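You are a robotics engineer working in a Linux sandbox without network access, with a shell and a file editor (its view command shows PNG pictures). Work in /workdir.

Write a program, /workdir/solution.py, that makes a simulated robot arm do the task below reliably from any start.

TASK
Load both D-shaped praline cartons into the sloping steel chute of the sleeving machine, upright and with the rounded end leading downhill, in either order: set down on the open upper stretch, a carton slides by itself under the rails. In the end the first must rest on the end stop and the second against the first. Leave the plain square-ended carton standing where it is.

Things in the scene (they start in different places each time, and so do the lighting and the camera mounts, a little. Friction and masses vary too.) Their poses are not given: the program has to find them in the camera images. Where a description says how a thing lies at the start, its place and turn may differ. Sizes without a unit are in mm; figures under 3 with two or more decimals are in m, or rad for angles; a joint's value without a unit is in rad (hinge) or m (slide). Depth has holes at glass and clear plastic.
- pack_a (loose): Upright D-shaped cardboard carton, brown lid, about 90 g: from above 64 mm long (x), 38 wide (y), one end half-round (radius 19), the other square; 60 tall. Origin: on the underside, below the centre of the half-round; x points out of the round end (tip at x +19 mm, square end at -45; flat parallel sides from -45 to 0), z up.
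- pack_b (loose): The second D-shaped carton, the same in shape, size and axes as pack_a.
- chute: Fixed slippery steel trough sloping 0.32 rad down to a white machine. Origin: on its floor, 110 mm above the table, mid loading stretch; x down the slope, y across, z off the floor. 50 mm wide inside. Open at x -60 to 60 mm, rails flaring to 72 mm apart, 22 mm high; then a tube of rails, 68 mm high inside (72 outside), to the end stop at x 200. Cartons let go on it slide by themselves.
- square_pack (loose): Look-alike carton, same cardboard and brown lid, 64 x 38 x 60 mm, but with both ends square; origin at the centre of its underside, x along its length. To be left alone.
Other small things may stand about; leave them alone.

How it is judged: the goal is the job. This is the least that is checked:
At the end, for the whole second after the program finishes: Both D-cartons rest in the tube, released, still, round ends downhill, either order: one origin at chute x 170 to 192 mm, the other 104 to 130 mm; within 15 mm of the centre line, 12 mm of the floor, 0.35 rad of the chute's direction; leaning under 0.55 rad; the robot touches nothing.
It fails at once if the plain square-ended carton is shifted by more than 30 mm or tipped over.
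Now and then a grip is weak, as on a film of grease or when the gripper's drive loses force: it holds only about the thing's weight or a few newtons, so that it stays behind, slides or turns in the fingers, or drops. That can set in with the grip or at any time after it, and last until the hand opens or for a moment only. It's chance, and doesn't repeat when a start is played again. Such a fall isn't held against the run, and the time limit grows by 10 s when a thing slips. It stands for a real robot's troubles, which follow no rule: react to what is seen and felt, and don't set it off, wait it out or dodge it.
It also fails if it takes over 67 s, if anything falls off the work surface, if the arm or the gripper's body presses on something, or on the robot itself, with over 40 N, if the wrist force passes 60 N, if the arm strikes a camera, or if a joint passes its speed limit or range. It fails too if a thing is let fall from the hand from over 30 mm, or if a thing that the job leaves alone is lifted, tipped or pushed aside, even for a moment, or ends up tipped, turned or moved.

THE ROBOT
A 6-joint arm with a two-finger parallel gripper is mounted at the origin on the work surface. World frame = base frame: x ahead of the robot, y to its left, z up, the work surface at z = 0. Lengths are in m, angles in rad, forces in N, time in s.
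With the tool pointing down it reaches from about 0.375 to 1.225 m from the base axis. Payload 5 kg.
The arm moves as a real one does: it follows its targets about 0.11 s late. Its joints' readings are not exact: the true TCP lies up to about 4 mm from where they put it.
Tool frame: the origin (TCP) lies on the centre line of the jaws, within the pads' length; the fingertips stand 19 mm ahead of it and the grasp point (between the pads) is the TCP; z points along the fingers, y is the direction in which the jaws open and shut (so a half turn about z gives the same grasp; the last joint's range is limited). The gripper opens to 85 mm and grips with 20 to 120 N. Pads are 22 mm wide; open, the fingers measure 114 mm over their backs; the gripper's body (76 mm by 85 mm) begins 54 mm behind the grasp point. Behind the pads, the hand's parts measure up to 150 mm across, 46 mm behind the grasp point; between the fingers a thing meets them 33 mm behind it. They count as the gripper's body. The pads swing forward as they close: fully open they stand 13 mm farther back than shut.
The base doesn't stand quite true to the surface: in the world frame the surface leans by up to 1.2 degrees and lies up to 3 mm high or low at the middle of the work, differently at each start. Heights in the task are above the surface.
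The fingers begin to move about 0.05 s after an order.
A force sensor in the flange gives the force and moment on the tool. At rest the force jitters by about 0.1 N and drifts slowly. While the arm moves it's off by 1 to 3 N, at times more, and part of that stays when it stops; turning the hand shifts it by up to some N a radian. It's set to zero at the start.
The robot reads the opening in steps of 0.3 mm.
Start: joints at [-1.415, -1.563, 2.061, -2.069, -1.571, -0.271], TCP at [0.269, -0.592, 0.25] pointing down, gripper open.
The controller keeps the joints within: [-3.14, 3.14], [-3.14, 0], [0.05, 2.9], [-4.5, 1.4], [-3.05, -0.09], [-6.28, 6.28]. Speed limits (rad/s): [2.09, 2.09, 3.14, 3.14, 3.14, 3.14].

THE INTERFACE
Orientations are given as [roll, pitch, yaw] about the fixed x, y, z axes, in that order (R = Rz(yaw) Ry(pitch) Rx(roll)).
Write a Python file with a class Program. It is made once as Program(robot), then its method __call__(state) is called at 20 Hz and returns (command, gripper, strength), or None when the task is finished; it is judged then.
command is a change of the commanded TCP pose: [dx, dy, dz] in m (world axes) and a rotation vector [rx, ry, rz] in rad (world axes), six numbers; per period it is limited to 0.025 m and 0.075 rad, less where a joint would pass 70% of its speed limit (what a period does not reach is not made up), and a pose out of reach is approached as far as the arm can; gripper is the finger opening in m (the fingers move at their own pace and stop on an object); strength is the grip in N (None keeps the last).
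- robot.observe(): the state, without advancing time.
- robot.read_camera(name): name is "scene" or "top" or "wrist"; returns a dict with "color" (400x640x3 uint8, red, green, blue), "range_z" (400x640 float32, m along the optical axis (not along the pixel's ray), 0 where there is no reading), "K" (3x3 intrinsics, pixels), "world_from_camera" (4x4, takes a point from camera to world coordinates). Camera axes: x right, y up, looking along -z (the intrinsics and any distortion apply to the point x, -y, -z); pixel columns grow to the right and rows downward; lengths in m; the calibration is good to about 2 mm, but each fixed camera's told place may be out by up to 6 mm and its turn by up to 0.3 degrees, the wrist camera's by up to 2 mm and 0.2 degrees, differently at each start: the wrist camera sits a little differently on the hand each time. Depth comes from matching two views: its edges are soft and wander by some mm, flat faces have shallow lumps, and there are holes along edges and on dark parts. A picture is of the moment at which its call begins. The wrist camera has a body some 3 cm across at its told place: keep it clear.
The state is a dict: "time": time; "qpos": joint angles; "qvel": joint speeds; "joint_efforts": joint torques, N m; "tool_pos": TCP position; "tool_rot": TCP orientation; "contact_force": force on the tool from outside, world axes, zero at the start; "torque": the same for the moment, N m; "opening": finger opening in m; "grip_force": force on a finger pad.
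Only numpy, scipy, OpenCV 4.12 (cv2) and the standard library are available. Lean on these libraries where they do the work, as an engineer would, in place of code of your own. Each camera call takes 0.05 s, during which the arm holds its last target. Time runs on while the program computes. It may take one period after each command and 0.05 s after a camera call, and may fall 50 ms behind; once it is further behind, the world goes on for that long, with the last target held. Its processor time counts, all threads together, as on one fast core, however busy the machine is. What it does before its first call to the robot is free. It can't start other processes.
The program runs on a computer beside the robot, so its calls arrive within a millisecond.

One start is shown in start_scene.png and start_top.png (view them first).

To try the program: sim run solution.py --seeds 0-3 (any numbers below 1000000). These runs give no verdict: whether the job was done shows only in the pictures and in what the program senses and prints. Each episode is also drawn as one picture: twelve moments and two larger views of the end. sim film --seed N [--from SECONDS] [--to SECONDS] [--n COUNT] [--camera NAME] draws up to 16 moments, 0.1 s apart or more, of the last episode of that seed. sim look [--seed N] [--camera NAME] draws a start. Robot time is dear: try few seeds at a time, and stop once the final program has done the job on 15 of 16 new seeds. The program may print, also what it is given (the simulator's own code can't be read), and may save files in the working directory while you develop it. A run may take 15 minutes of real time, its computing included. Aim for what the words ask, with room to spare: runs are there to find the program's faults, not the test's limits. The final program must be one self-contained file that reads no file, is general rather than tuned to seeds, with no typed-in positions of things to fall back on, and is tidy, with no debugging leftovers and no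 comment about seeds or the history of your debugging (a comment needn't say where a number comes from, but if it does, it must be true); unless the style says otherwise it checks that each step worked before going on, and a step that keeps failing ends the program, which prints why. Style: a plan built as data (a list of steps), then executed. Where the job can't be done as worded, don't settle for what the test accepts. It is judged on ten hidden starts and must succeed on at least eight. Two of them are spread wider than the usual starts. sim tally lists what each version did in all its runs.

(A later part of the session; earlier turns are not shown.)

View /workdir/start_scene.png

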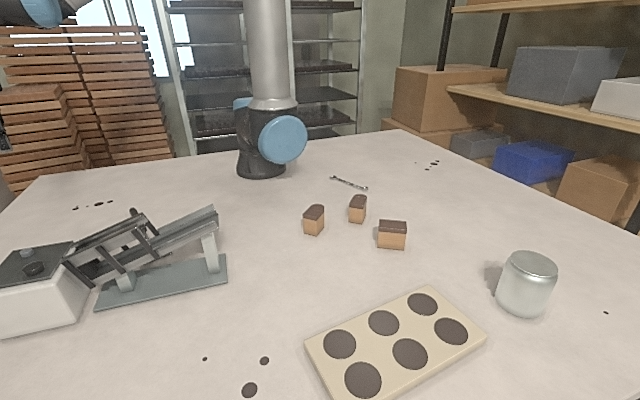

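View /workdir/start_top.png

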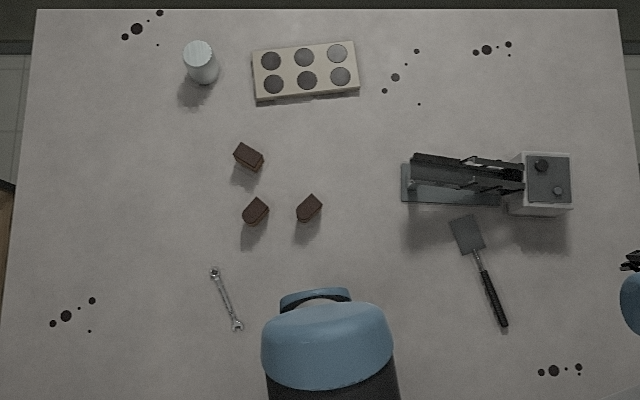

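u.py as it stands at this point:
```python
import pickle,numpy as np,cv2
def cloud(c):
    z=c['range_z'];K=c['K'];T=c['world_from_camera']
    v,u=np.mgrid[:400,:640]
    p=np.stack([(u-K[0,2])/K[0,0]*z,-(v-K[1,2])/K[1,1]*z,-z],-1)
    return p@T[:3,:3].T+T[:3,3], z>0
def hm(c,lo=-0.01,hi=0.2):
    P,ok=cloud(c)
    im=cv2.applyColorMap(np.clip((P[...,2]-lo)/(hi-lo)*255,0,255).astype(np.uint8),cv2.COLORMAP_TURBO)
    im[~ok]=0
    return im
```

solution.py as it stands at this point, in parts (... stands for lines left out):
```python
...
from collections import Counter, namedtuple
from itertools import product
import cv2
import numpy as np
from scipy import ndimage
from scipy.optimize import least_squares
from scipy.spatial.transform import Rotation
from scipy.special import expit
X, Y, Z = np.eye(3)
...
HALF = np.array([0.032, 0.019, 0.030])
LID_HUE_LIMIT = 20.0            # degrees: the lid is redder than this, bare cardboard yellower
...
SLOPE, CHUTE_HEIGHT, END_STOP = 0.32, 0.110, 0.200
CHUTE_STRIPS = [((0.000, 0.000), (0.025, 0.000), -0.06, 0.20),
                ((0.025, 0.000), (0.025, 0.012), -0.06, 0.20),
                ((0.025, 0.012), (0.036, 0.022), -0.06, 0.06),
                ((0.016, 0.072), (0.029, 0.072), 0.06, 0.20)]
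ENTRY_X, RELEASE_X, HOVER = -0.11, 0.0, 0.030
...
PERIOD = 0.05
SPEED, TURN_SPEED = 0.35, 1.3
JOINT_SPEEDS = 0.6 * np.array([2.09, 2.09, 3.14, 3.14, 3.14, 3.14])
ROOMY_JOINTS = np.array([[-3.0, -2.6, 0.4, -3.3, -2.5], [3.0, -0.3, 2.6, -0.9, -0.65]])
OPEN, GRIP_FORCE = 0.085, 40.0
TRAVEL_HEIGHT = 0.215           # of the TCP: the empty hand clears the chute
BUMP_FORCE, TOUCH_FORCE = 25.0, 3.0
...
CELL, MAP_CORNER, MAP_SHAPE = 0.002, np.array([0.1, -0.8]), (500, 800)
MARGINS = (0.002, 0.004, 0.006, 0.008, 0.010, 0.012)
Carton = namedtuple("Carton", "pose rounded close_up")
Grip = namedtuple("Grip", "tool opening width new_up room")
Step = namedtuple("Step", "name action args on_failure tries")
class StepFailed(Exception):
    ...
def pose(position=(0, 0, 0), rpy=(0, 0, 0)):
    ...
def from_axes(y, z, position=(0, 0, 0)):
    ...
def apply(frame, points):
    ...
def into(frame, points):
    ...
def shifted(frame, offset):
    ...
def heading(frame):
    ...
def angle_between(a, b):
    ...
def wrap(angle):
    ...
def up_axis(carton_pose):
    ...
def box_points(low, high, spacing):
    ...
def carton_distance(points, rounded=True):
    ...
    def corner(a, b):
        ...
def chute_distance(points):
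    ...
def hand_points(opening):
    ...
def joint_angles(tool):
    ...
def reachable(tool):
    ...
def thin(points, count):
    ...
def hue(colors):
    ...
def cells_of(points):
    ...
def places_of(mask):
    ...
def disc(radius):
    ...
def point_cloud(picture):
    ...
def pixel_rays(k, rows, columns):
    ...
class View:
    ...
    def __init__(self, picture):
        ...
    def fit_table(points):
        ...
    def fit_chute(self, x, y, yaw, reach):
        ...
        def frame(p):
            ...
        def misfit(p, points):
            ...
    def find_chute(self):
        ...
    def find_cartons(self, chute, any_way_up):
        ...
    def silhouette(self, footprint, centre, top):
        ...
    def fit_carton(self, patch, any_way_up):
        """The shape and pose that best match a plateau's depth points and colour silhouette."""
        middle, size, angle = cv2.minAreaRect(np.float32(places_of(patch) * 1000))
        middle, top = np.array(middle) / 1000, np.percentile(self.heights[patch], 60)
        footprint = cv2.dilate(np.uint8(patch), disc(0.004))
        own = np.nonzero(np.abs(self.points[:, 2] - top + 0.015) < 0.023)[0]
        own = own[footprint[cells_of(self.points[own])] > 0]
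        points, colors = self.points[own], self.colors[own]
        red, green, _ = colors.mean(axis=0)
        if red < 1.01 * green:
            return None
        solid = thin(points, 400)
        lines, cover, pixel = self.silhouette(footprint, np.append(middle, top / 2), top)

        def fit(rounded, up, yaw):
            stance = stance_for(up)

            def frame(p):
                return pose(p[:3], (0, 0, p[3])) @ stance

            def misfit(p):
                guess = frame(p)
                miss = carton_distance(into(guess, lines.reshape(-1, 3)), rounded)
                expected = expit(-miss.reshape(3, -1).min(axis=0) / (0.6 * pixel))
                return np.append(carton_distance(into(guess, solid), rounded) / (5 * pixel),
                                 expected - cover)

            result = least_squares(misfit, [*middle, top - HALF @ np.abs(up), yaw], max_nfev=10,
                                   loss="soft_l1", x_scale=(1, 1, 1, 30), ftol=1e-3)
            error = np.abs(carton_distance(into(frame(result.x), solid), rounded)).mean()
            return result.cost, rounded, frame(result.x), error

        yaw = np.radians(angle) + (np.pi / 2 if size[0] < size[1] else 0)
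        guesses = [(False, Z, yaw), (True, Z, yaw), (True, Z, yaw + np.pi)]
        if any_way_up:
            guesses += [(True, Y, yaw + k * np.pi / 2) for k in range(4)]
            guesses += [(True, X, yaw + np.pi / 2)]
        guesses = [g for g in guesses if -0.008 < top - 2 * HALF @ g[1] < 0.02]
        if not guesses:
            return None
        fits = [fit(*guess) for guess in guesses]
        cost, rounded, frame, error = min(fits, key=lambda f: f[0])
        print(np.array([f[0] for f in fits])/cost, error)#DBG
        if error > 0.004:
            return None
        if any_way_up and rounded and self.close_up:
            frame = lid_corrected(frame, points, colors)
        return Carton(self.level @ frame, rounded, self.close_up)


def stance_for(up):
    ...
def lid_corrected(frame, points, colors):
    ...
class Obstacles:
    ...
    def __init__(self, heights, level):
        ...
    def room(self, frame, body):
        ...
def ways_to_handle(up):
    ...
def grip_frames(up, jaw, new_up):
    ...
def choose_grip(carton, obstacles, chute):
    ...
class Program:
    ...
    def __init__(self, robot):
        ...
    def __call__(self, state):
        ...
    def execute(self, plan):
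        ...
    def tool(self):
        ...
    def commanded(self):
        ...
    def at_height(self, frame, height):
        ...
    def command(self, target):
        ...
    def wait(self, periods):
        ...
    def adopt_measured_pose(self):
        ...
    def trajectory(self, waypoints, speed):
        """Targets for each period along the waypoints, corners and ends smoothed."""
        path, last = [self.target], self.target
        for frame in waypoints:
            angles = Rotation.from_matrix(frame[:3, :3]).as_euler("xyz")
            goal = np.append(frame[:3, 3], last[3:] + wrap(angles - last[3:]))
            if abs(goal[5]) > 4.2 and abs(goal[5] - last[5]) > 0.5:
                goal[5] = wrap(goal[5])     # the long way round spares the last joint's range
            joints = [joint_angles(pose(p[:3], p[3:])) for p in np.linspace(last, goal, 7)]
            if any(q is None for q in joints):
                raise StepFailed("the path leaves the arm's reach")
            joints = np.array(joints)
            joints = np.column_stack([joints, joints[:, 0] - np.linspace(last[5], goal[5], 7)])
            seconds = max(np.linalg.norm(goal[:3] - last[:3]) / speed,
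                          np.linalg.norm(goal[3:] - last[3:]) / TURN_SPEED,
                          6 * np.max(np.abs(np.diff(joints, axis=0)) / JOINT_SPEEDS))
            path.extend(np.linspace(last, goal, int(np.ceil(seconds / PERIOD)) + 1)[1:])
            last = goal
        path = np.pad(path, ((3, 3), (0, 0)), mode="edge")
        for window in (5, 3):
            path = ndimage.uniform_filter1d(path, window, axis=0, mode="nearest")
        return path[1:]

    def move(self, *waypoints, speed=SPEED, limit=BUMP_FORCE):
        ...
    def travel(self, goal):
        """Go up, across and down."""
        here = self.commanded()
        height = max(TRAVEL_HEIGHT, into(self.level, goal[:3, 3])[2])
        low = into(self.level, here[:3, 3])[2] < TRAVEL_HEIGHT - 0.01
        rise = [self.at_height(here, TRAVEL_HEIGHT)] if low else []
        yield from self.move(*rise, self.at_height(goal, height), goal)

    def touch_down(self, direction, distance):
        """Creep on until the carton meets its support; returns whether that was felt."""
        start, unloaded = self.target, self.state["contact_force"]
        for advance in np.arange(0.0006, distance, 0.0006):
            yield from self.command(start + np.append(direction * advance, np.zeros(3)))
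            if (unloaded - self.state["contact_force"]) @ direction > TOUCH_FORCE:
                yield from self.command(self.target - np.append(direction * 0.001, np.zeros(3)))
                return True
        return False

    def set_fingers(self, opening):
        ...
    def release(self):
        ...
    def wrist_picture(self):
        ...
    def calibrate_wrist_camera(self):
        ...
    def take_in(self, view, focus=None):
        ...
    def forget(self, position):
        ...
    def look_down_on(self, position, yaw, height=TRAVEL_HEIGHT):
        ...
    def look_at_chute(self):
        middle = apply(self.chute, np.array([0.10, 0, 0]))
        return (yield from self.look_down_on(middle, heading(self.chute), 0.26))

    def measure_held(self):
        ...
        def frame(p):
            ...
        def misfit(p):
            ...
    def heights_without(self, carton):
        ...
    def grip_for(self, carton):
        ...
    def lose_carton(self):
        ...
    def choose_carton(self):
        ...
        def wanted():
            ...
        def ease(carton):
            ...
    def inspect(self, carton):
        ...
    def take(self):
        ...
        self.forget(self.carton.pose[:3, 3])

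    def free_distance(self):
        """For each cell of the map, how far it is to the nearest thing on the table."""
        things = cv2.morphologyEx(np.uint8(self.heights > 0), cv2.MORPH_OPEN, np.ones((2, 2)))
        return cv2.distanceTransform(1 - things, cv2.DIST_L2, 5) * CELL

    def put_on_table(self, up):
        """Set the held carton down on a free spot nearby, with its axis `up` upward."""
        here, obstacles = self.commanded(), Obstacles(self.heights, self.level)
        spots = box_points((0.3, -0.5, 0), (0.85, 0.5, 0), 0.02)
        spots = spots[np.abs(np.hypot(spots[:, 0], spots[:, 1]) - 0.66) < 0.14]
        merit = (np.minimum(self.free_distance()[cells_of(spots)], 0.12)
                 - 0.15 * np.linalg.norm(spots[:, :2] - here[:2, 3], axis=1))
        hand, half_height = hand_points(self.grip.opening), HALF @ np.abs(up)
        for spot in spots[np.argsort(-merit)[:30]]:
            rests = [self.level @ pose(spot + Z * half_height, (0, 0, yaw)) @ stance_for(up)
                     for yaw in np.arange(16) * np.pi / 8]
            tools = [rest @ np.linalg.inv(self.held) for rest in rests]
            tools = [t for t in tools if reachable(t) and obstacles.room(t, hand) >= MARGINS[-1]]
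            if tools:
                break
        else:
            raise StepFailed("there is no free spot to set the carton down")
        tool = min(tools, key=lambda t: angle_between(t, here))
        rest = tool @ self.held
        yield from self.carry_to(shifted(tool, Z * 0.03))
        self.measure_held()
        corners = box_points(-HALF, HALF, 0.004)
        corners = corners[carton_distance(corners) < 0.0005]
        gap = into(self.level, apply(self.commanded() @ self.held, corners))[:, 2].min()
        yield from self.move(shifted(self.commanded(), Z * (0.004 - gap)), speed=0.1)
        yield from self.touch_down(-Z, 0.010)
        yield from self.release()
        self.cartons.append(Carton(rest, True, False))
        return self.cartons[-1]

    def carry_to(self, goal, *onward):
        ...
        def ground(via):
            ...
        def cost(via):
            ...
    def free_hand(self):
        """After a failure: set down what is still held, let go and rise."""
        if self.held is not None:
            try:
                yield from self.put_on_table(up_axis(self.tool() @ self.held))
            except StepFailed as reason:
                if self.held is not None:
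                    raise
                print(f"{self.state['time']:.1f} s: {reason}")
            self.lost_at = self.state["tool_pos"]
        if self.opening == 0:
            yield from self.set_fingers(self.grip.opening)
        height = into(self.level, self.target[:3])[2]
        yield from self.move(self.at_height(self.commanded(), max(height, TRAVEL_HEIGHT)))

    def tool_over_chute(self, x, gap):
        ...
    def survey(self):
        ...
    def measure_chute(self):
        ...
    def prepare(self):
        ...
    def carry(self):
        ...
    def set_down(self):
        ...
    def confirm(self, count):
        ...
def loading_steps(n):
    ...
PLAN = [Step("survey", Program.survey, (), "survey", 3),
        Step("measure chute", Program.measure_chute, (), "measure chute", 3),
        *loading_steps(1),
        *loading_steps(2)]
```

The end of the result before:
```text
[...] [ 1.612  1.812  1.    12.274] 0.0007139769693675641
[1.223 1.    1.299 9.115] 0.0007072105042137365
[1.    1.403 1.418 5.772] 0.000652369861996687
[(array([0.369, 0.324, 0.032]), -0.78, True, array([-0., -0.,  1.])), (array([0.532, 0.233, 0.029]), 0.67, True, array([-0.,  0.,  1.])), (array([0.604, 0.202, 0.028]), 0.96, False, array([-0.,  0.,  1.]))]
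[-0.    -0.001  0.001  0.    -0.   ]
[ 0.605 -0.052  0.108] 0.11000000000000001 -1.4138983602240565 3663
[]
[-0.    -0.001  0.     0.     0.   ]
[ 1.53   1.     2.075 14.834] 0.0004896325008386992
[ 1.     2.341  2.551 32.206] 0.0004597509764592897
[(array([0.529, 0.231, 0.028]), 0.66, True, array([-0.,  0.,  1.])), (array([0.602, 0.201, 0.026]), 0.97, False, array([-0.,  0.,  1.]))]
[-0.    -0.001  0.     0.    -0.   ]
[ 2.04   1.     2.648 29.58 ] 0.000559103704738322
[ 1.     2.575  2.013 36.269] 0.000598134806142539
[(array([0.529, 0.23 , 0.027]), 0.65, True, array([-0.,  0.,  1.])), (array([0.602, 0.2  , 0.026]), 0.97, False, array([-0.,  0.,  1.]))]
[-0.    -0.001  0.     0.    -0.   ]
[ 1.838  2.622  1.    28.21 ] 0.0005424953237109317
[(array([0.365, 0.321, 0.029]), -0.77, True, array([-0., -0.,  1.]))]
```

```bash
cd /workdir; sed -i '/#DBG/d; s/cost, rounded, frame, error = min(fits/_, rounded, frame, error = min(fits/' solution.py
cat > dbg_tail.py <<'E'

# ---- development wrapper
import pickle
np.set_printoptions(precision=4,suppress=True,linewidth=160)
_P=Program
def _w(name,after=None):
    f=getattr(_P,name)
    def g(self,*a,**k):
        r=yield from f(self,*a,**k)
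        print(f"  {self.state['time']:.2f} {name}", after(self,r) if after else '')
        return r
    setattr(_P,name,g)
_w('inspect',lambda s,r:(s.carton.pose[:3,3],up_axis(s.carton.pose),s.grip[1:]))
_w('touch_down',lambda s,r:(r,'gap in chute',into(s.chute,(s.tool()@s.held)[:3,3])-[0,0,.03]))
_w('put_on_table')
_mh=_P.measure_held
def mh(s):
    r=_mh(s);print(f"  {s.state['time']:.2f} held",np.array(r),s.held[:3,3],'open %.4f grip %.1f'%(s.state['opening'],s.state['grip_force']));return r
_P.measure_held=mh
class Rec:
    def __init__(s,r): s.r=r;s.pics=[]
    def observe(s): return s.r.observe()
    def read_camera(s,n):
        p=s.r.read_camera(n);s.pics.append((n,p,s.p.state));return p
class Program(_P):
    def __init__(s,robot):
        r=Rec(robot);r.p=s;s.log=[];super().__init__(r)
    def __call__(s,st):
        r=super().__call__(st)
        s.log.append(np.r_[st['time'],st['tool_pos'],st['contact_force'],st['opening'],st['grip_force'],s.held is not None])
        if r is not None: r=hook(s,r)
        if r is None:
            key='%d'%(s.robot.pics[1][1]['world_from_camera'][0,3]*1e5)
            print('key',key,'cam',s.camera_offset)
            pickle.dump((s.robot.pics,np.array(s.log)),open(f'data/r{key}.pkl','wb'))
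        return r
def hook(s,r): return r
E
cat solution.py dbg_tail.py > dbg.py; sim run dbg.py --seeds 8-9
```

```text
seed 8: ran (26.01 s, 0.56 s of it while the program computed)
  peaks (forces smoothed over 0.04 s; joint_speed as a share of its limit): {'wrist_N': 11.81, 'joint_speed': 0.56}
  printed:
      4.22 inspect (array([0.4731, 0.1746, 0.0287]), array([ 0., -0.,  1.]), (np.float64(0.062), np.float64(0.038), None, 0.012))
      7.15 held [0.0011 0.0002] [-0.001  -0.      0.0136] open 0.0375 grip 40.1
      9.60 held [0.0011 0.001 ] [-0.001  -0.      0.0137] open 0.0375 grip 40.1
      10.70 touch_down (True, 'gap in chute', array([0.0003, 0.0004, 0.0017]))
      16.45 inspect (array([0.3878, 0.2797, 0.0293]), array([-0., -0.,  1.]), (np.float64(0.062), np.float64(0.038), None, 0.012))
      19.26 held [0.0015 0.0031] [0.0035 0.     0.0139] open 0.0375 grip 40.1
      21.76 held [0.0014 0.0003] [0.0034 0.     0.0138] open 0.0375 grip 40.1
      22.86 touch_down (True, 'gap in chute', array([0.0003, 0.0004, 0.0017]))
    24.6 s: both cartons are seen in place in the tube
    key 26708 cam [0.     0.0001 0.    ]
seed 9: ran (29.49 s, 0.39 s of it while the program computed)
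  peaks (forces smoothed over 0.04 s; joint_speed as a share of its limit): {'wrist_N': 13.24, 'joint_speed': 0.48}
  printed:
      4.19 inspect (array([0.5311, 0.2337, 0.0276]), array([-0.,  0.,  1.]), (np.float64(0.062), np.float64(0.038), None, 0.012))
      7.19 held [0.001  0.0025] [-0.0127  0.      0.0147] open 0.0375 grip 40.1
      13.19 held [0.001  0.0058] [-0.0128  0.      0.0147] open 0.0375 grip 40.1
      14.34 touch_down (True, 'gap in chute', array([0.0003, 0.0005, 0.0013]))
      20.19 inspect (array([0.3651, 0.3234, 0.0286]), array([-0., -0.,  1.]), (np.float64(0.062), np.float64(0.038), None, 0.012))
      22.99 held [0.0008 0.0026] [0.0028 0.     0.0141] open 0.0375 grip 40.1
      25.29 held [0.0008 0.0026] [0.0028 0.     0.0141] open 0.0375 grip 40.1
      26.44 touch_down (True, 'gap in chute', array([0.0003, 0.0005, 0.0013]))
    28.1 s: both cartons are seen in place in the tube
    key 25401 cam [0.     0.0016 0.    ]
seed 8 drawn, picture: /workdir/pics/film_15_8.png
seed 9 drawn, picture: /workdir/pics/film_15_9.png
2 run
```

View /workdir/pics/film_15_9.png

```bash
cd /workdir; cat > w.py <<'E'
from u import *
import sys
pics,log=pickle.load(open(f'data/r{sys.argv[1]}.pkl','rb'))
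im=[]
for n,p,s in pics[2:]:
    i=p['color'][...,::-1].copy();cv2.putText(i,'%.1f'%s['time'],(5,25),0,0.8,(0,0,255),2);im.append(i)
while len(im)%3: im.append(im[0]*0)
cv2.imwrite('a.png',np.vstack([np.hstack(im[i:i+3]) for i in range(0,len(im),3)]))
E
python3 w.py 25401
```

View /workdir/a.png

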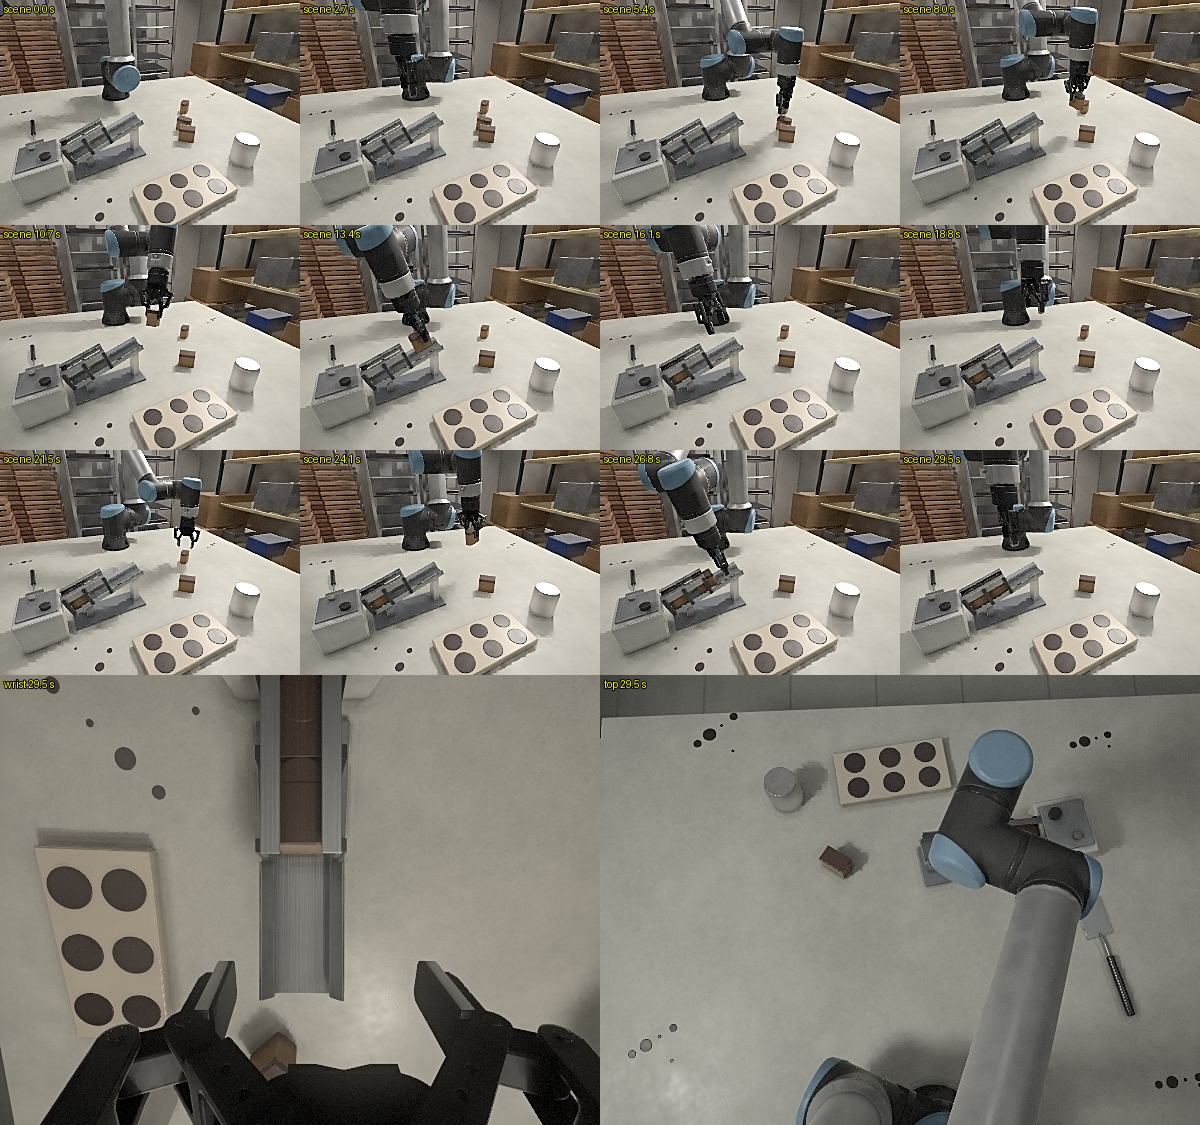

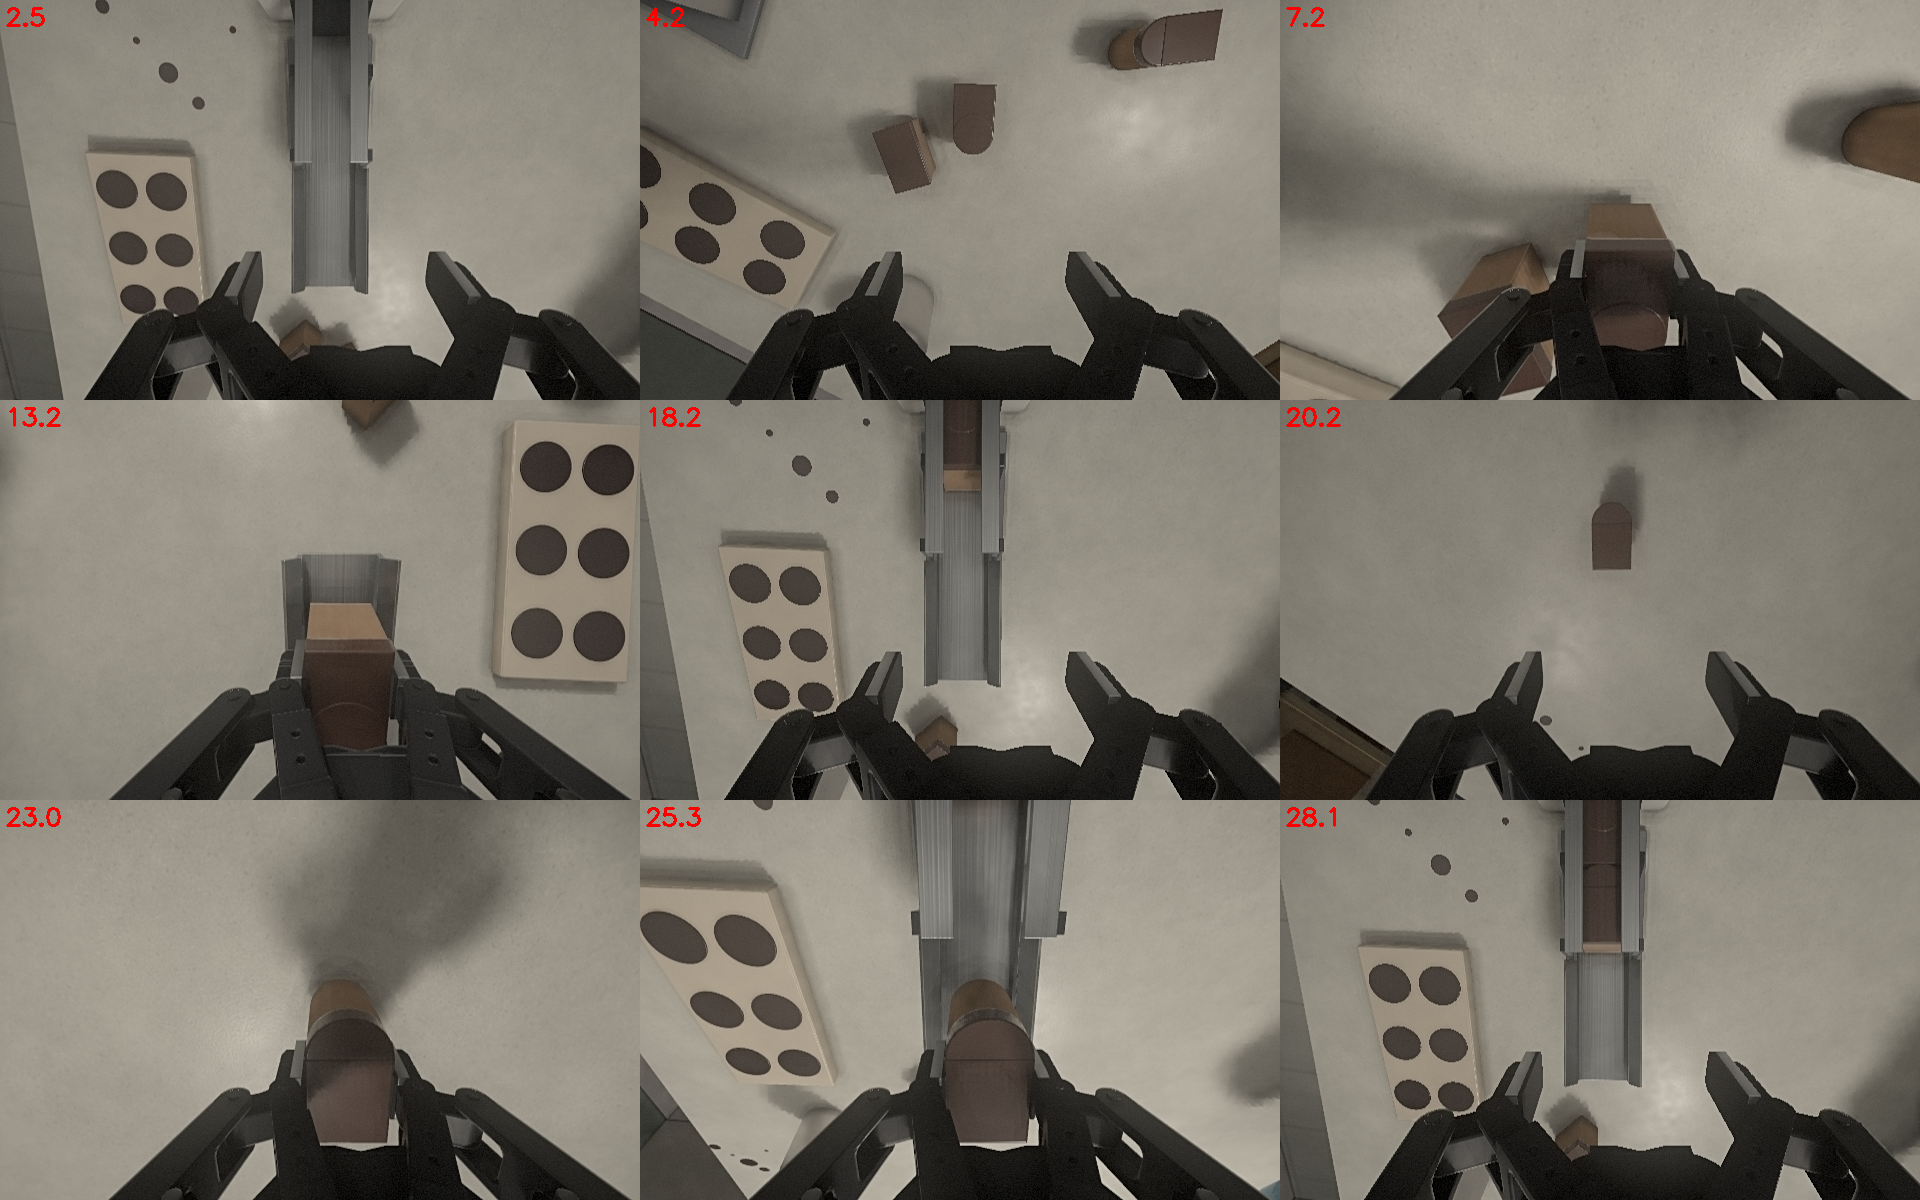

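```bash
cd /workdir; cat > ed.py <<'E'
s=open('solution.py').read()
def R(a,b):
    global s
    assert s.count(a)==1,a
    s=s.replace(a,b);open('solution.py','w').write(s)
def B(a,b,new):
    global s
    i=s.index(a);j=s.index(b,i);s=s[:i]+new+s[j:];open('solution.py','w').write(s)
E
python3 - <<'E'
from ed import *
R("            if abs(goal[5]) > 4.2 and abs(goal[5] - last[5]) > 0.5:","            last_joint = np.arctan2(goal[1], goal[0]) - goal[5]\n            if abs(last_joint) > 5.4 and abs(goal[5] - last[5]) > 0.5:")
R("np.array([0.10, 0, 0])","np.array([0.115, 0, 0])")
E
cat solution.py dbg_tail.py > dbg.py; sim run dbg.py --seeds 0-7 | cut -c1-170
```

```text
seed 0: ran (27.12 s, 0.62 s of it while the program computed)
  peaks (forces smoothed over 0.04 s; joint_speed as a share of its limit): {'wrist_N': 9.49, 'joint_speed': 0.52}
  printed:
      4.26 inspect (array([0.5223, 0.2155, 0.0349]), array([0., 0., 1.]), (np.float64(0.062), np.float64(0.038), None, 0.012))
      7.06 held [0.0012 0.0025] [-0.0009  0.      0.0145] open 0.0375 grip 40.1
      10.56 held [0.0012 0.0029] [-0.001   0.      0.0146] open 0.0375 grip 40.2
      11.46 touch_down (True, 'gap in chute', array([0.0002, 0.0003, 0.0034]))
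      17.41 inspect (array([0.3614, 0.3305, 0.0369]), array([ 0., -0.,  1.]), (np.float64(0.062), np.float64(0.038), None, 0.012))
      20.32 held [0.0013 0.0028] [0.0014 0.     0.0151] open 0.0373 grip 40.0
      22.82 held [0.0013 0.0011] [0.0014 0.     0.0152] open 0.0373 grip 40.1
      23.92 touch_down (True, 'gap in chute', array([0.0002, 0.0002, 0.0009]))
    25.7 s: both cartons are seen in place in the tube
    key 24407 cam [0.     0.0016 0.    ]
seed 1: ran (29.59 s, 0.44 s of it while the program computed)
  peaks (forces smoothed over 0.04 s; joint_speed as a share of its limit): {'wrist_N': 9.63, 'joint_speed': 0.49}
  printed:
      4.21 inspect (array([0.4395, 0.0664, 0.0294]), array([0., 0., 1.]), (np.float64(0.062), np.float64(0.038), None, 0.012))
      7.18 held [0.0019 0.0019] [-0.0002 -0.      0.0135] open 0.0375 grip 40.1
      10.48 held [0.0018 0.0041] [-0.0003 -0.      0.0134] open 0.0375 grip 40.1
      11.48 touch_down (True, 'gap in chute', array([0.0001, 0.0001, 0.002 ]))
      17.63 inspect (array([0.5983, 0.3031, 0.0271]), array([-0.,  0.,  1.]), (np.float64(0.062), np.float64(0.038), None, 0.012))
      20.49 held [0.0001 0.0011] [-0.0021 -0.      0.0141] open 0.0375 grip 40.1
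      23.29 held [0.0002 0.002 ] [-0.0022 -0.      0.0141] open 0.0375 grip 40.1
      24.34 touch_down (True, 'gap in chute', array([0.0003, 0.0003, 0.0018]))
    28.2 s: both cartons are seen in place in the tube
    key 24764 cam [-0.     -0.0005 -0.    ]
seed 2: ran (25.77 s, 0.47 s of it while the program computed)
  peaks (forces smoothed over 0.04 s; joint_speed as a share of its limit): {'wrist_N': 7.92, 'joint_speed': 0.57}
  printed:
      4.08 inspect (array([0.4676, 0.1009, 0.028 ]), array([-0.,  0.,  1.]), (np.float64(0.062), np.float64(0.038), None, 0.012))
      7.02 held [0.0014 0.0016] [ 0.0033 -0.      0.0136] open 0.0375 grip 40.1
      8.97 held [0.0014 0.002 ] [ 0.0033 -0.      0.0136] open 0.0375 grip 40.1
      10.02 touch_down (True, 'gap in chute', array([0.0002, 0.0002, 0.0021]))
      13.82 inspect (array([0.4441, 0.2601, 0.0302]), array([ 0., -0.,  1.]), (np.float64(0.062), np.float64(0.038), None, 0.012))
      16.67 held [0.0018 0.0015] [-0.0002  0.      0.0136] open 0.0375 grip 40.1
      19.52 held [0.0018 0.0005] [-0.0002  0.      0.0136] open 0.0375 grip 40.1
      20.52 touch_down (True, 'gap in chute', array([0.0002, 0.0002, 0.0021]))
    24.4 s: both cartons are seen in place in the tube
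    key 23297 cam [0.     0.0013 0.    ]
seed 3: ran (24.92 s, 0.53 s of it while the program computed)
  peaks (forces smoothed over 0.04 s; joint_speed as a share of its limit): {'wrist_N': 10.49, 'joint_speed': 0.56}
  printed:
      4.56 inspect (array([0.546 , 0.3309, 0.0312]), array([-0.,  0.,  1.]), (np.float64(0.062), np.float64(0.038), None, 0.012))
      7.47 held [0.0008 0.0018] [0.0024 0.     0.0147] open 0.0373 grip 40.1
      9.97 held [0.0007 0.0018] [0.0024 0.     0.0146] open 0.0373 grip 40.1
      11.12 touch_down (True, 'gap in chute', array([0.0003, 0.0004, 0.0005]))
      15.12 inspect (array([0.42  , 0.3431, 0.0292]), array([-0., -0.,  1.]), (np.float64(0.062), np.float64(0.038), None, 0.012))
      18.07 held [0.0012 0.004 ] [ 0.0014 -0.      0.0151] open 0.0373 grip 40.1
      20.68 held [0.0012 0.0053] [ 0.0014 -0.      0.0151] open 0.0373 grip 40.1
      21.82 touch_down (True, 'gap in chute', array([0.0003, 0.0004, 0.0005]))
    23.6 s: both cartons are seen in place in the tube
    key 22479 cam [0.     0.0009 0.    ]
seed 4: ran (26.41 s, 0.51 s of it while the program computed)
  peaks (forces smoothed over 0.04 s; joint_speed as a share of its limit): {'wrist_N': 10.28, 'joint_speed': 0.5}
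  printed:
      3.79 inspect (array([0.5115, 0.0289, 0.032 ]), array([ 0., -0.,  1.]), (np.float64(0.062), np.float64(0.038), None, 0.012))
      6.66 held [0.0015 0.0006] [0.003  0.     0.0151] open 0.0375 grip 40.1
      8.51 held [0.0015 0.0021] [0.003  0.     0.0151] open 0.0375 grip 40.1
      9.76 touch_down (True, 'gap in chute', array([ 0.0002,  0.0004, -0.0001]))
      13.41 inspect (array([0.4854, 0.2208, 0.0314]), array([0., 0., 1.]), (np.float64(0.062), np.float64(0.038), None, 0.012))
      16.36 held [0.0017 0.0004] [-0.0006  0.      0.015 ] open 0.0375 grip 40.1
      19.96 held [0.0015 0.0044] [-0.0008  0.      0.0149] open 0.0375 grip 40.1
      21.16 touch_down (True, 'gap in chute', array([ 0.0002,  0.0004, -0.0001]))
    25.1 s: both cartons are seen in place in the tube
    key 24250 cam [0.     0.0009 0.    ]
seed 5: ran (26.66 s, 0.41 s of it while the program computed)
  peaks (forces smoothed over 0.04 s; joint_speed as a share of its limit): {'wrist_N': 10.67, 'joint_speed': 0.58}
  printed:
      4.04 inspect (array([ 0.4534, -0.0106,  0.026 ]), array([-0.,  0.,  1.]), (np.float64(0.062), np.float64(0.038), None, 0.012))
      6.91 held [0.0017 0.0028] [ 0.0037 -0.      0.0139] open 0.0375 grip 40.1
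      9.16 held [0.0016 0.0004] [ 0.0036 -0.      0.0139] open 0.0375 grip 40.1
      10.31 touch_down (True, 'gap in chute', array([0.0001, 0.0004, 0.0004]))
      14.21 inspect (array([0.461 , 0.4067, 0.0335]), array([ 0., -0.,  1.]), (np.float64(0.062), np.float64(0.038), None, 0.012))
      17.06 held [0.0006 0.0037] [-0.0015  0.      0.0142] open 0.0375 grip 40.1
      20.21 held [0.0005 0.0029] [-0.0016  0.      0.0141] open 0.0375 grip 40.1
      21.41 touch_down (True, 'gap in chute', array([0.0001, 0.0004, 0.0004]))
    25.3 s: both cartons are seen in place in the tube
    key 23655 cam [0.     0.0013 0.    ]
seed 6: ran (28.22 s, 0.57 s of it while the program computed)
  peaks (forces smoothed over 0.04 s; joint_speed as a share of its limit): {'wrist_N': 10.82, 'joint_speed': 0.53}
  printed:
    3.7 s: 'prepare 1' failed: from close up this carton is the square-ended one
      5.67 inspect (array([0.5638, 0.1438, 0.0318]), array([0., 0., 1.]), (np.float64(0.062), np.float64(0.038), None, 0.012))
      8.67 held [0.0019 0.0018] [-0.0001 -0.      0.0137] open 0.0375 grip 40.1
      11.47 held [0.0018 0.0018] [-0.0002 -0.      0.0137] open 0.0375 grip 40.1
      12.62 touch_down (True, 'gap in chute', array([0.0003, 0.0004, 0.0011]))
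      18.52 inspect (array([0.3649, 0.2886, 0.0352]), array([-0.,  0.,  1.]), (np.float64(0.062), np.float64(0.038), None, 0.012))
      21.32 held [0.0019 0.0011] [0.0038 0.     0.0138] open 0.0375 grip 40.0
      23.97 held [0.002  0.0036] [0.004  0.     0.0138] open 0.0375 grip 40.0
      25.12 touch_down (True, 'gap in chute', array([0.0003, 0.0004, 0.0011]))
    26.9 s: both cartons are seen in place in the tube
    key 28167 cam [0.     0.0015 0.    ]
seed 7: ran (25.95 s, 0.4 s of it while the program computed)
  peaks (forces smoothed over 0.04 s; joint_speed as a share of its limit): {'wrist_N': 7.65, 'joint_speed': 0.57}
  printed:
      4.13 inspect (array([0.5019, 0.1311, 0.0315]), array([-0., -0.,  1.]), (np.float64(0.062), np.float64(0.038), None, 0.012))
      7.00 held [0.0004 0.0007] [ 0.0023 -0.      0.0137] open 0.0375 grip 40.1
      9.00 held [0.0004 0.0003] [ 0.0022 -0.      0.0137] open 0.0375 grip 40.1
      10.00 touch_down (True, 'gap in chute', array([0.0002, 0.0002, 0.0021]))
      14.10 inspect (array([0.3484, 0.2815, 0.032 ]), array([ 0., -0.,  1.]), (np.float64(0.062), np.float64(0.038), None, 0.012))
      17.00 held [0.0028 0.0024] [0.0007 0.     0.0131] open 0.0375 grip 40.1
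      19.80 held [0.0043 0.0293] [-0.0001  0.      0.0178] open 0.0373 grip 43.7
      20.75 touch_down (True, 'gap in chute', array([0.0002, 0.0002, 0.0021]))
    24.6 s: both cartons are seen in place in the tube
    key 21092 cam [0.     0.0003 0.    ]
seed 0 drawn, picture: /workdir/pics/film_23_0.png
seed 1 drawn, picture: /workdir/pics/film_23_1.png
seed 2 drawn, picture: /workdir/pics/film_23_2.png
seed 3 drawn, picture: /workdir/pics/film_23_3.png
seed 4 drawn, picture: /workdir/pics/film_23_4.png
seed 5 drawn, picture: /workdir/pics/film_23_5.png
seed 6 drawn, picture: /workdir/pics/film_23_6.png
seed 7 drawn, picture: /workdir/pics/film_23_7.png
8 run
```

```bash
cd /workdir; python3 - <<'E'
import pickle,numpy as np
np.set_printoptions(precision=4,suppress=True,linewidth=160)
for k,a,b in (('24407',10.9,11.8),('24250',9.0,10.0)):
    l=pickle.load(open(f'data/r{k}.pkl','rb'))[1];print(l[(l[:,0]>a)&(l[:,0]<b)][:,[0,3,4,5,6,7,8]])
l=pickle.load(open(f'data/r21092.pkl','rb'))[1];print(l[(l[:,0]>17)&(l[:,0]<19.9)][::2,[0,3,6,7,8]])
E
cat > hook_drop.py <<'E'
import random
def hook(s,r):
    if not hasattr(s,'t0'):
        s.t0=None; s.delay=random.Random(int(s.robot.pics[1][1]['world_from_camera'][0,3]*1e5) if len(s.robot.pics)>1 else 0).uniform(DLO,DHI); s.done=False
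    if s.t0 is None and s.held is not None:
        s.t0=s.state['time']; s.delay=random.Random(SALT+int(s.robot.pics[1][1]['world_from_camera'][0,3]*1e5)).uniform(DLO,DHI)
    if s.t0 is not None and 0<s.state['time']-s.t0-s.delay<0.3:
        if not s.done: print('FORCED DROP',s.state['time'],s.state['tool_pos'],into(s.chute,s.state['tool_pos'])); s.done=True
        return r[0],0.046,r[2]
    return r
E
(cat solution.py dbg_tail.py hook_drop.py; echo 'DLO,DHI,SALT=1.2,2.6,0') > drop.py; sim run drop.py --seeds 0-3 | cut -c1-170 | grep -v touch_down
```

```text
[[ 10.9083   0.177   -6.345  -19.3843  -3.263    0.0373  43.3278]
 [ 10.9583   0.1739  -6.474  -18.9698  -3.9079   0.0373  43.3284]
 [ 11.0083   0.1704  -7.3039 -19.1308  -3.7384   0.0373  43.3289]
 [ 11.0583   0.1669  -6.8506 -18.8706  -3.7191   0.0373  43.3296]
 [ 11.1083   0.1638  -7.7318 -19.4274  -4.547    0.0373  43.33  ]
 [ 11.1583   0.1614  -8.3271 -18.2445  -4.4815   0.0373  43.3302]
 [ 11.2083   0.1597  -7.7554 -18.1272  -4.6938   0.0373  43.3299]
 [ 11.2583   0.1587  -7.9133 -19.3489  -3.8843   0.0373  43.33  ]
 [ 11.3083   0.1582  -7.9045 -19.0824  -3.9294   0.0373  43.3291]
 [ 11.3583   0.1578  -7.9838 -19.0243  -3.4852   0.0373  43.3653]
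 [ 11.4083   0.1575  -8.4426 -22.0164   4.1377   0.0373  44.4189]
 [ 11.4583   0.1574  -8.3492 -22.4851   8.0159   0.0373  44.8628]
 [ 11.5083   0.1575  -7.8814 -20.4047   3.9397   0.0373  44.4556]
 [ 11.5583   0.1574  -7.8907 -19.0339  -2.3204   0.0432   0.    ]
 [ 11.6083   0.1573  -7.8184 -18.9112  -2.6206   0.0506   0.    ]
 [ 11.6583   0.1573  -7.5327 -18.9059  -2.2545   0.0579   0.    ]
 [ 11.7083   0.1573  -7.606  -18.7209  -2.295    0.0617   0.    ]
 [ 11.7583   0.1573  -7.576  -18.6186  -2.536    0.062    0.    ]]
[[ 9.0083  0.1679 -0.8421  1.2809 -1.5024  0.0375 40.0845]
 [ 9.0583  0.1647 -0.8998  1.8835 -0.6314  0.0375 40.0849]
 [ 9.1083  0.1623 -0.4777  1.4461 -0.5144  0.0375 40.0851]
 [ 9.1583  0.1606 -0.8654  1.9858 -0.849   0.0375 40.085 ]
 [ 9.2083  0.1596 -0.7631  2.0732 -0.2843  0.0375 40.0849]
 [ 9.2583  0.1591 -0.6911  1.7388 -0.3786  0.0375 40.0845]
 [ 9.3083  0.1589 -0.9131  1.5104 -0.4823  0.0375 40.0838]
 [ 9.3583  0.1587 -0.3514  1.5063 -0.1831  0.0375 40.0839]
 [ 9.4083  0.1582 -0.7926  2.0332 -0.436   0.0375 40.0839]
 [ 9.4583  0.1578 -0.9583  1.2901 -0.3049  0.0375 40.084 ]
 [ 9.5083  0.1572 -0.7802  1.3986 -0.3062  0.0375 40.0847]
 [ 9.5583  0.1566 -0.8065  1.3197 -0.4058  0.0375 40.0842]
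 [ 9.6083  0.1561 -0.5242  1.0362 -1.0033  0.0375 40.085 ]
 [ 9.6583  0.1555 -0.1477  1.2635 -0.3539  0.0375 40.0835]
 [ 9.7083  0.155  -1.4064 -0.9483  7.483   0.0375 41.0279]
 [ 9.7583  0.155  -2.299  -1.7662 10.3185  0.0375 41.4709]
 [ 9.8083  0.155   0.1295 -1.0871  4.48    0.0375 40.7932]
 [ 9.8583  0.1549 -0.6777  1.3325  0.2323  0.0432  0.    ]
 [ 9.9083  0.1548 -0.8261  1.3853 -0.0589  0.0506  0.    ]
 [ 9.9583  0.1548 -0.6266  1.3768  0.0404  0.0579  0.    ]]
[[17.1     0.0609 -1.9112  0.0375 40.1026]
 [17.2     0.0629 -2.1003  0.0375 40.1063]
 [17.3     0.0722 -1.9023  0.0375 40.1181]
 [17.4     0.092  -1.4806  0.0375 30.2117]
 [17.5     0.1163 -3.4254  0.0373 43.621 ]
 [17.6     0.1364 -0.5445  0.0373 43.6203]
 [17.7     0.1502 -0.7901  0.0373 43.6582]
 [17.8     0.161  -1.2129  0.0373 43.6588]
 [17.9     0.1712 -1.5831  0.0373 43.6544]
 [18.      0.1814  1.2497  0.0373 43.6496]
 [18.1     0.1915 -2.569   0.0373 43.6445]
 [18.2     0.2017 -0.7192  0.0373 43.6409]
 [18.3     0.2113 -0.7384  0.0373 43.6395]
 [18.4     0.2183  0.3852  0.0373 43.6394]
 [18.5     0.2214  0.8861  0.0373 43.6358]
 [18.6     0.2219 -2.5686  0.0373 43.6331]
 [18.7     0.2216 -1.6472  0.0373 43.6358]
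 [18.8     0.2212  0.0338  0.0373 43.6403]
 [18.9     0.2207  0.1336  0.0373 43.6453]
 [19.      0.2203 -1.4598  0.0373 43.6497]
 [19.1     0.2192 -0.9323  0.0373 43.6549]
 [19.2     0.2153 -1.8691  0.0373 43.6579]
 [19.3     0.2078 -1.1126  0.0373 43.6582]
 [19.4     0.1979 -2.1385  0.0373 43.6581]
 [19.5     0.188  -3.1476  0.0373 43.6588]
 [19.6     0.1807 -1.8173  0.0373 43.6592]
 [19.7     0.1771 -1.6987  0.0373 43.6597]
 [19.8     0.1762 -1.5273  0.0373 43.6597]]
seed 0: ran (54.15 s, 1.4 s of it while the program computed)
  peaks (forces smoothed over 0.04 s; joint_speed as a share of its limit): {'wrist_N': 23.04, 'joint_speed': 0.56}
  printed:
      4.26 inspect (array([0.5225, 0.2154, 0.0349]), array([0., 0., 1.]), (np.float64(0.062), np.float64(0.038), None, 0.012))
      7.12 held [0.0011 0.0013] [-0.001   0.      0.0145] open 0.0375 grip 40.1
    FORCED DROP 8.7167 [0.5555 0.1092 0.218 ] [-0.2313 -0.0278  0.0308]
    9.2 s: 'carry 1' failed: the carton slipped out of the fingers
    12.2 s: 'confirm 1' failed: the row of lids is 0 mm long, not 1 cartons
      14.68 inspect (array([0.3614, 0.3306, 0.0369]), array([ 0., -0.,  1.]), (np.float64(0.062), np.float64(0.038), None, 0.012))
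      17.73 held [0.0012 0.001 ] [0.0015 0.     0.0151] open 0.0373 grip 40.1
      20.12 held [0.0012 0.0015] [0.0016 0.     0.0151] open 0.0373 grip 40.1
      24.69 inspect (array([0.6218, 0.1007, 0.0335]), array([ 0., -0.,  1.]), (np.float64(0.062), np.float64(0.038), None, 0.012))
      27.57 held [0.015  0.0005] [-0.0011  0.      0.0289] open 0.0378 grip 3.5
    28.6 s: 'take 2' failed: the carton did not rise properly with the hand
      30.23 inspect (array([0.6214, 0.1016, 0.0335]), array([ 0., -0.,  1.]), (np.float64(0.062), np.float64(0.038), None, 0.012))
      33.15 held [0.0014 0.0019] [-0.0006 -0.      0.0143] open 0.0375 grip 40.1
      35.70 held [0.0014 0.002 ] [-0.0007 -0.      0.0143] open 0.0375 grip 40.1
    36.6 s: 'set down 2' failed: the hand bumped into something
      38.25 held [0.0058 0.0591] [-0.0037 -0.      0.0196] open 0.0373 grip 43.9
      39.80 put_on_table 
    43.5 s: 'confirm 2' failed: the row of lids is 65 mm long, not 2 cartons
      45.33 inspect (array([0.5752, 0.0807, 0.0333]), array([-0., -0.,  1.]), (np.float64(0.062), np.float64(0.038), None, 0.012))
      48.25 held [0.0012 0.0019] [ 0.0031 -0.      0.0144] open 0.0375 grip 40.1
      49.85 held [0.0013 0.0013] [ 0.0032 -0.      0.0144] open 0.0375 grip 40.1
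    52.7 s: both cartons are seen in place in the tube
    key 24407 cam [0.     0.0016 0.    ]
seed 1: ran (51.56 s, 0.91 s of it while the program computed)
  peaks (forces smoothed over 0.04 s; joint_speed as a share of its limit): {'wrist_N': 11.55, 'joint_speed': 0.49}
  printed:
      4.23 inspect (array([0.4394, 0.0663, 0.0293]), array([0., 0., 1.]), (np.float64(0.062), np.float64(0.038), None, 0.012))
      7.23 held [0.0018 0.0011] [-0.0002  0.      0.0135] open 0.0375 grip 40.1
    FORCED DROP 9.0333 [ 0.5768 -0.0326  0.2187] [-0.218  -0.037   0.0427]
    9.5 s: 'carry 1' failed: the carton slipped out of the fingers
    12.9 s: 'confirm 1' failed: the row of lids is 0 mm long, not 1 cartons
      15.53 inspect (array([0.5984, 0.3031, 0.0271]), array([-0.,  0.,  1.]), (np.float64(0.062), np.float64(0.038), None, 0.012))
      18.46 held [0.0146 0.002 ] [-0.0021  0.      0.0286] open 0.0378 grip 6.4
    19.5 s: 'take 1' failed: the carton did not rise properly with the hand
      21.11 inspect (array([0.5976, 0.3038, 0.0272]), array([-0.,  0.,  1.]), (np.float64(0.062), np.float64(0.038), None, 0.012))
      24.05 held [0.0003 0.0007] [-0.0023 -0.      0.0141] open 0.0375 grip 40.1
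      26.85 held [0.0004 0.0031] [-0.0023 -0.      0.0142] open 0.0375 grip 40.1
      34.13 inspect (array([0.5945, 0.025 , 0.0289]), array([ 0., -0., -1.]), (np.float64(0.062), np.float64(0.038), array([1., 0., 0.]), 0.012))
      37.26 held [0.0059 0.0199] [0.0037 0.     0.0205] open 0.0370 grip 40.1
      39.21 held [0.0061 0.0194] [0.0039 0.     0.0205] open 0.0370 grip 40.1
      40.66 put_on_table 
      42.46 inspect (array([0.5941, 0.0415, 0.0269]), array([-0., -0.,  1.]), (np.float64(0.062), np.float64(0.038), None, 0.012))
      45.56 held [0.0016 0.0024] [ 0.0035 -0.      0.0134] open 0.0378 grip 21.3
      47.41 held [0.0016 0.0005] [ 0.0035 -0.      0.0134] open 0.0378 grip 21.3
    50.2 s: both cartons are seen in place in the tube
    key 24764 cam [-0.     -0.0005 -0.    ]
seed 2: ran (24.67 s, 0.42 s of it while the program computed)
  peaks (forces smoothed over 0.04 s; joint_speed as a share of its limit): {'wrist_N': 8.01, 'joint_speed': 0.57}
  printed:
      4.05 inspect (array([0.4675, 0.1009, 0.0281]), array([-0.,  0.,  1.]), (np.float64(0.062), np.float64(0.038), None, 0.012))
      6.95 held [0.0013 0.0003] [ 0.0033 -0.      0.0137] open 0.0375 grip 40.1
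    FORCED DROP 8.4 [ 0.6154 -0.0975  0.2067] [-0.0954 -0.0006  0.074 ]
    8.9 s: 'carry 1' failed: the carton slipped out of the fingers
      12.75 inspect (array([0.4441, 0.2602, 0.0302]), array([ 0., -0.,  1.]), (np.float64(0.062), np.float64(0.038), None, 0.012))
      15.57 held [0.0018 0.0009] [-0.0002 -0.      0.0135] open 0.0375 grip 40.1
      18.42 held [0.0018 0.0036] [-0.0002 -0.      0.0135] open 0.0375 grip 40.1
    23.3 s: both cartons are seen in place in the tube
    key 23297 cam [0.     0.0013 0.    ]
seed 3: ran (32.71 s, 0.66 s of it while the program computed)
  peaks (forces smoothed over 0.04 s; joint_speed as a share of its limit): {'wrist_N': 10.46, 'joint_speed': 0.51}
  printed:
      4.53 inspect (array([0.546 , 0.3309, 0.0312]), array([-0.,  0.,  1.]), (np.float64(0.062), np.float64(0.038), None, 0.012))
      7.37 held [0.0008 0.0006] [0.0025 0.     0.0146] open 0.0373 grip 40.1
    FORCED DROP 8.5167 [0.556  0.1464 0.2095] [-0.3477 -0.0011 -0.0142]
    9.0 s: 'carry 1' failed: the carton slipped out of the fingers
    10.9 s: 'confirm 1' failed: the row of lids is 0 mm long, not 1 cartons
      13.42 inspect (array([0.42  , 0.343 , 0.0292]), array([-0., -0.,  1.]), (np.float64(0.062), np.float64(0.038), None, 0.012))
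      16.41 held [0.0012 0.0012] [ 0.0014 -0.      0.015 ] open 0.0373 grip 40.1
      19.21 held [0.0012 0.0054] [ 0.0014 -0.      0.0151] open 0.0373 grip 40.1
      23.71 inspect (array([0.5599, 0.0881, 0.0297]), array([-0.,  0.,  1.]), (np.float64(0.062), np.float64(0.038), None, 0.012))
      26.61 held [0.0011 0.001 ] [0.0031 0.     0.0144] open 0.0375 grip 40.1
      28.46 held [0.0012 0.0002] [0.0031 0.     0.0144] open 0.0375 grip 40.1
    31.4 s: both cartons are seen in place in the tube
    key 22479 cam [0.     0.0009 0.    ]
seed 0 drawn, picture: /workdir/pics/film_27_0.png
seed 1 drawn, picture: /workdir/pics/film_27_1.png
seed 2 drawn, picture: /workdir/pics/film_27_2.png
seed 3 drawn, picture: /workdir/pics/film_27_3.png
4 run
```

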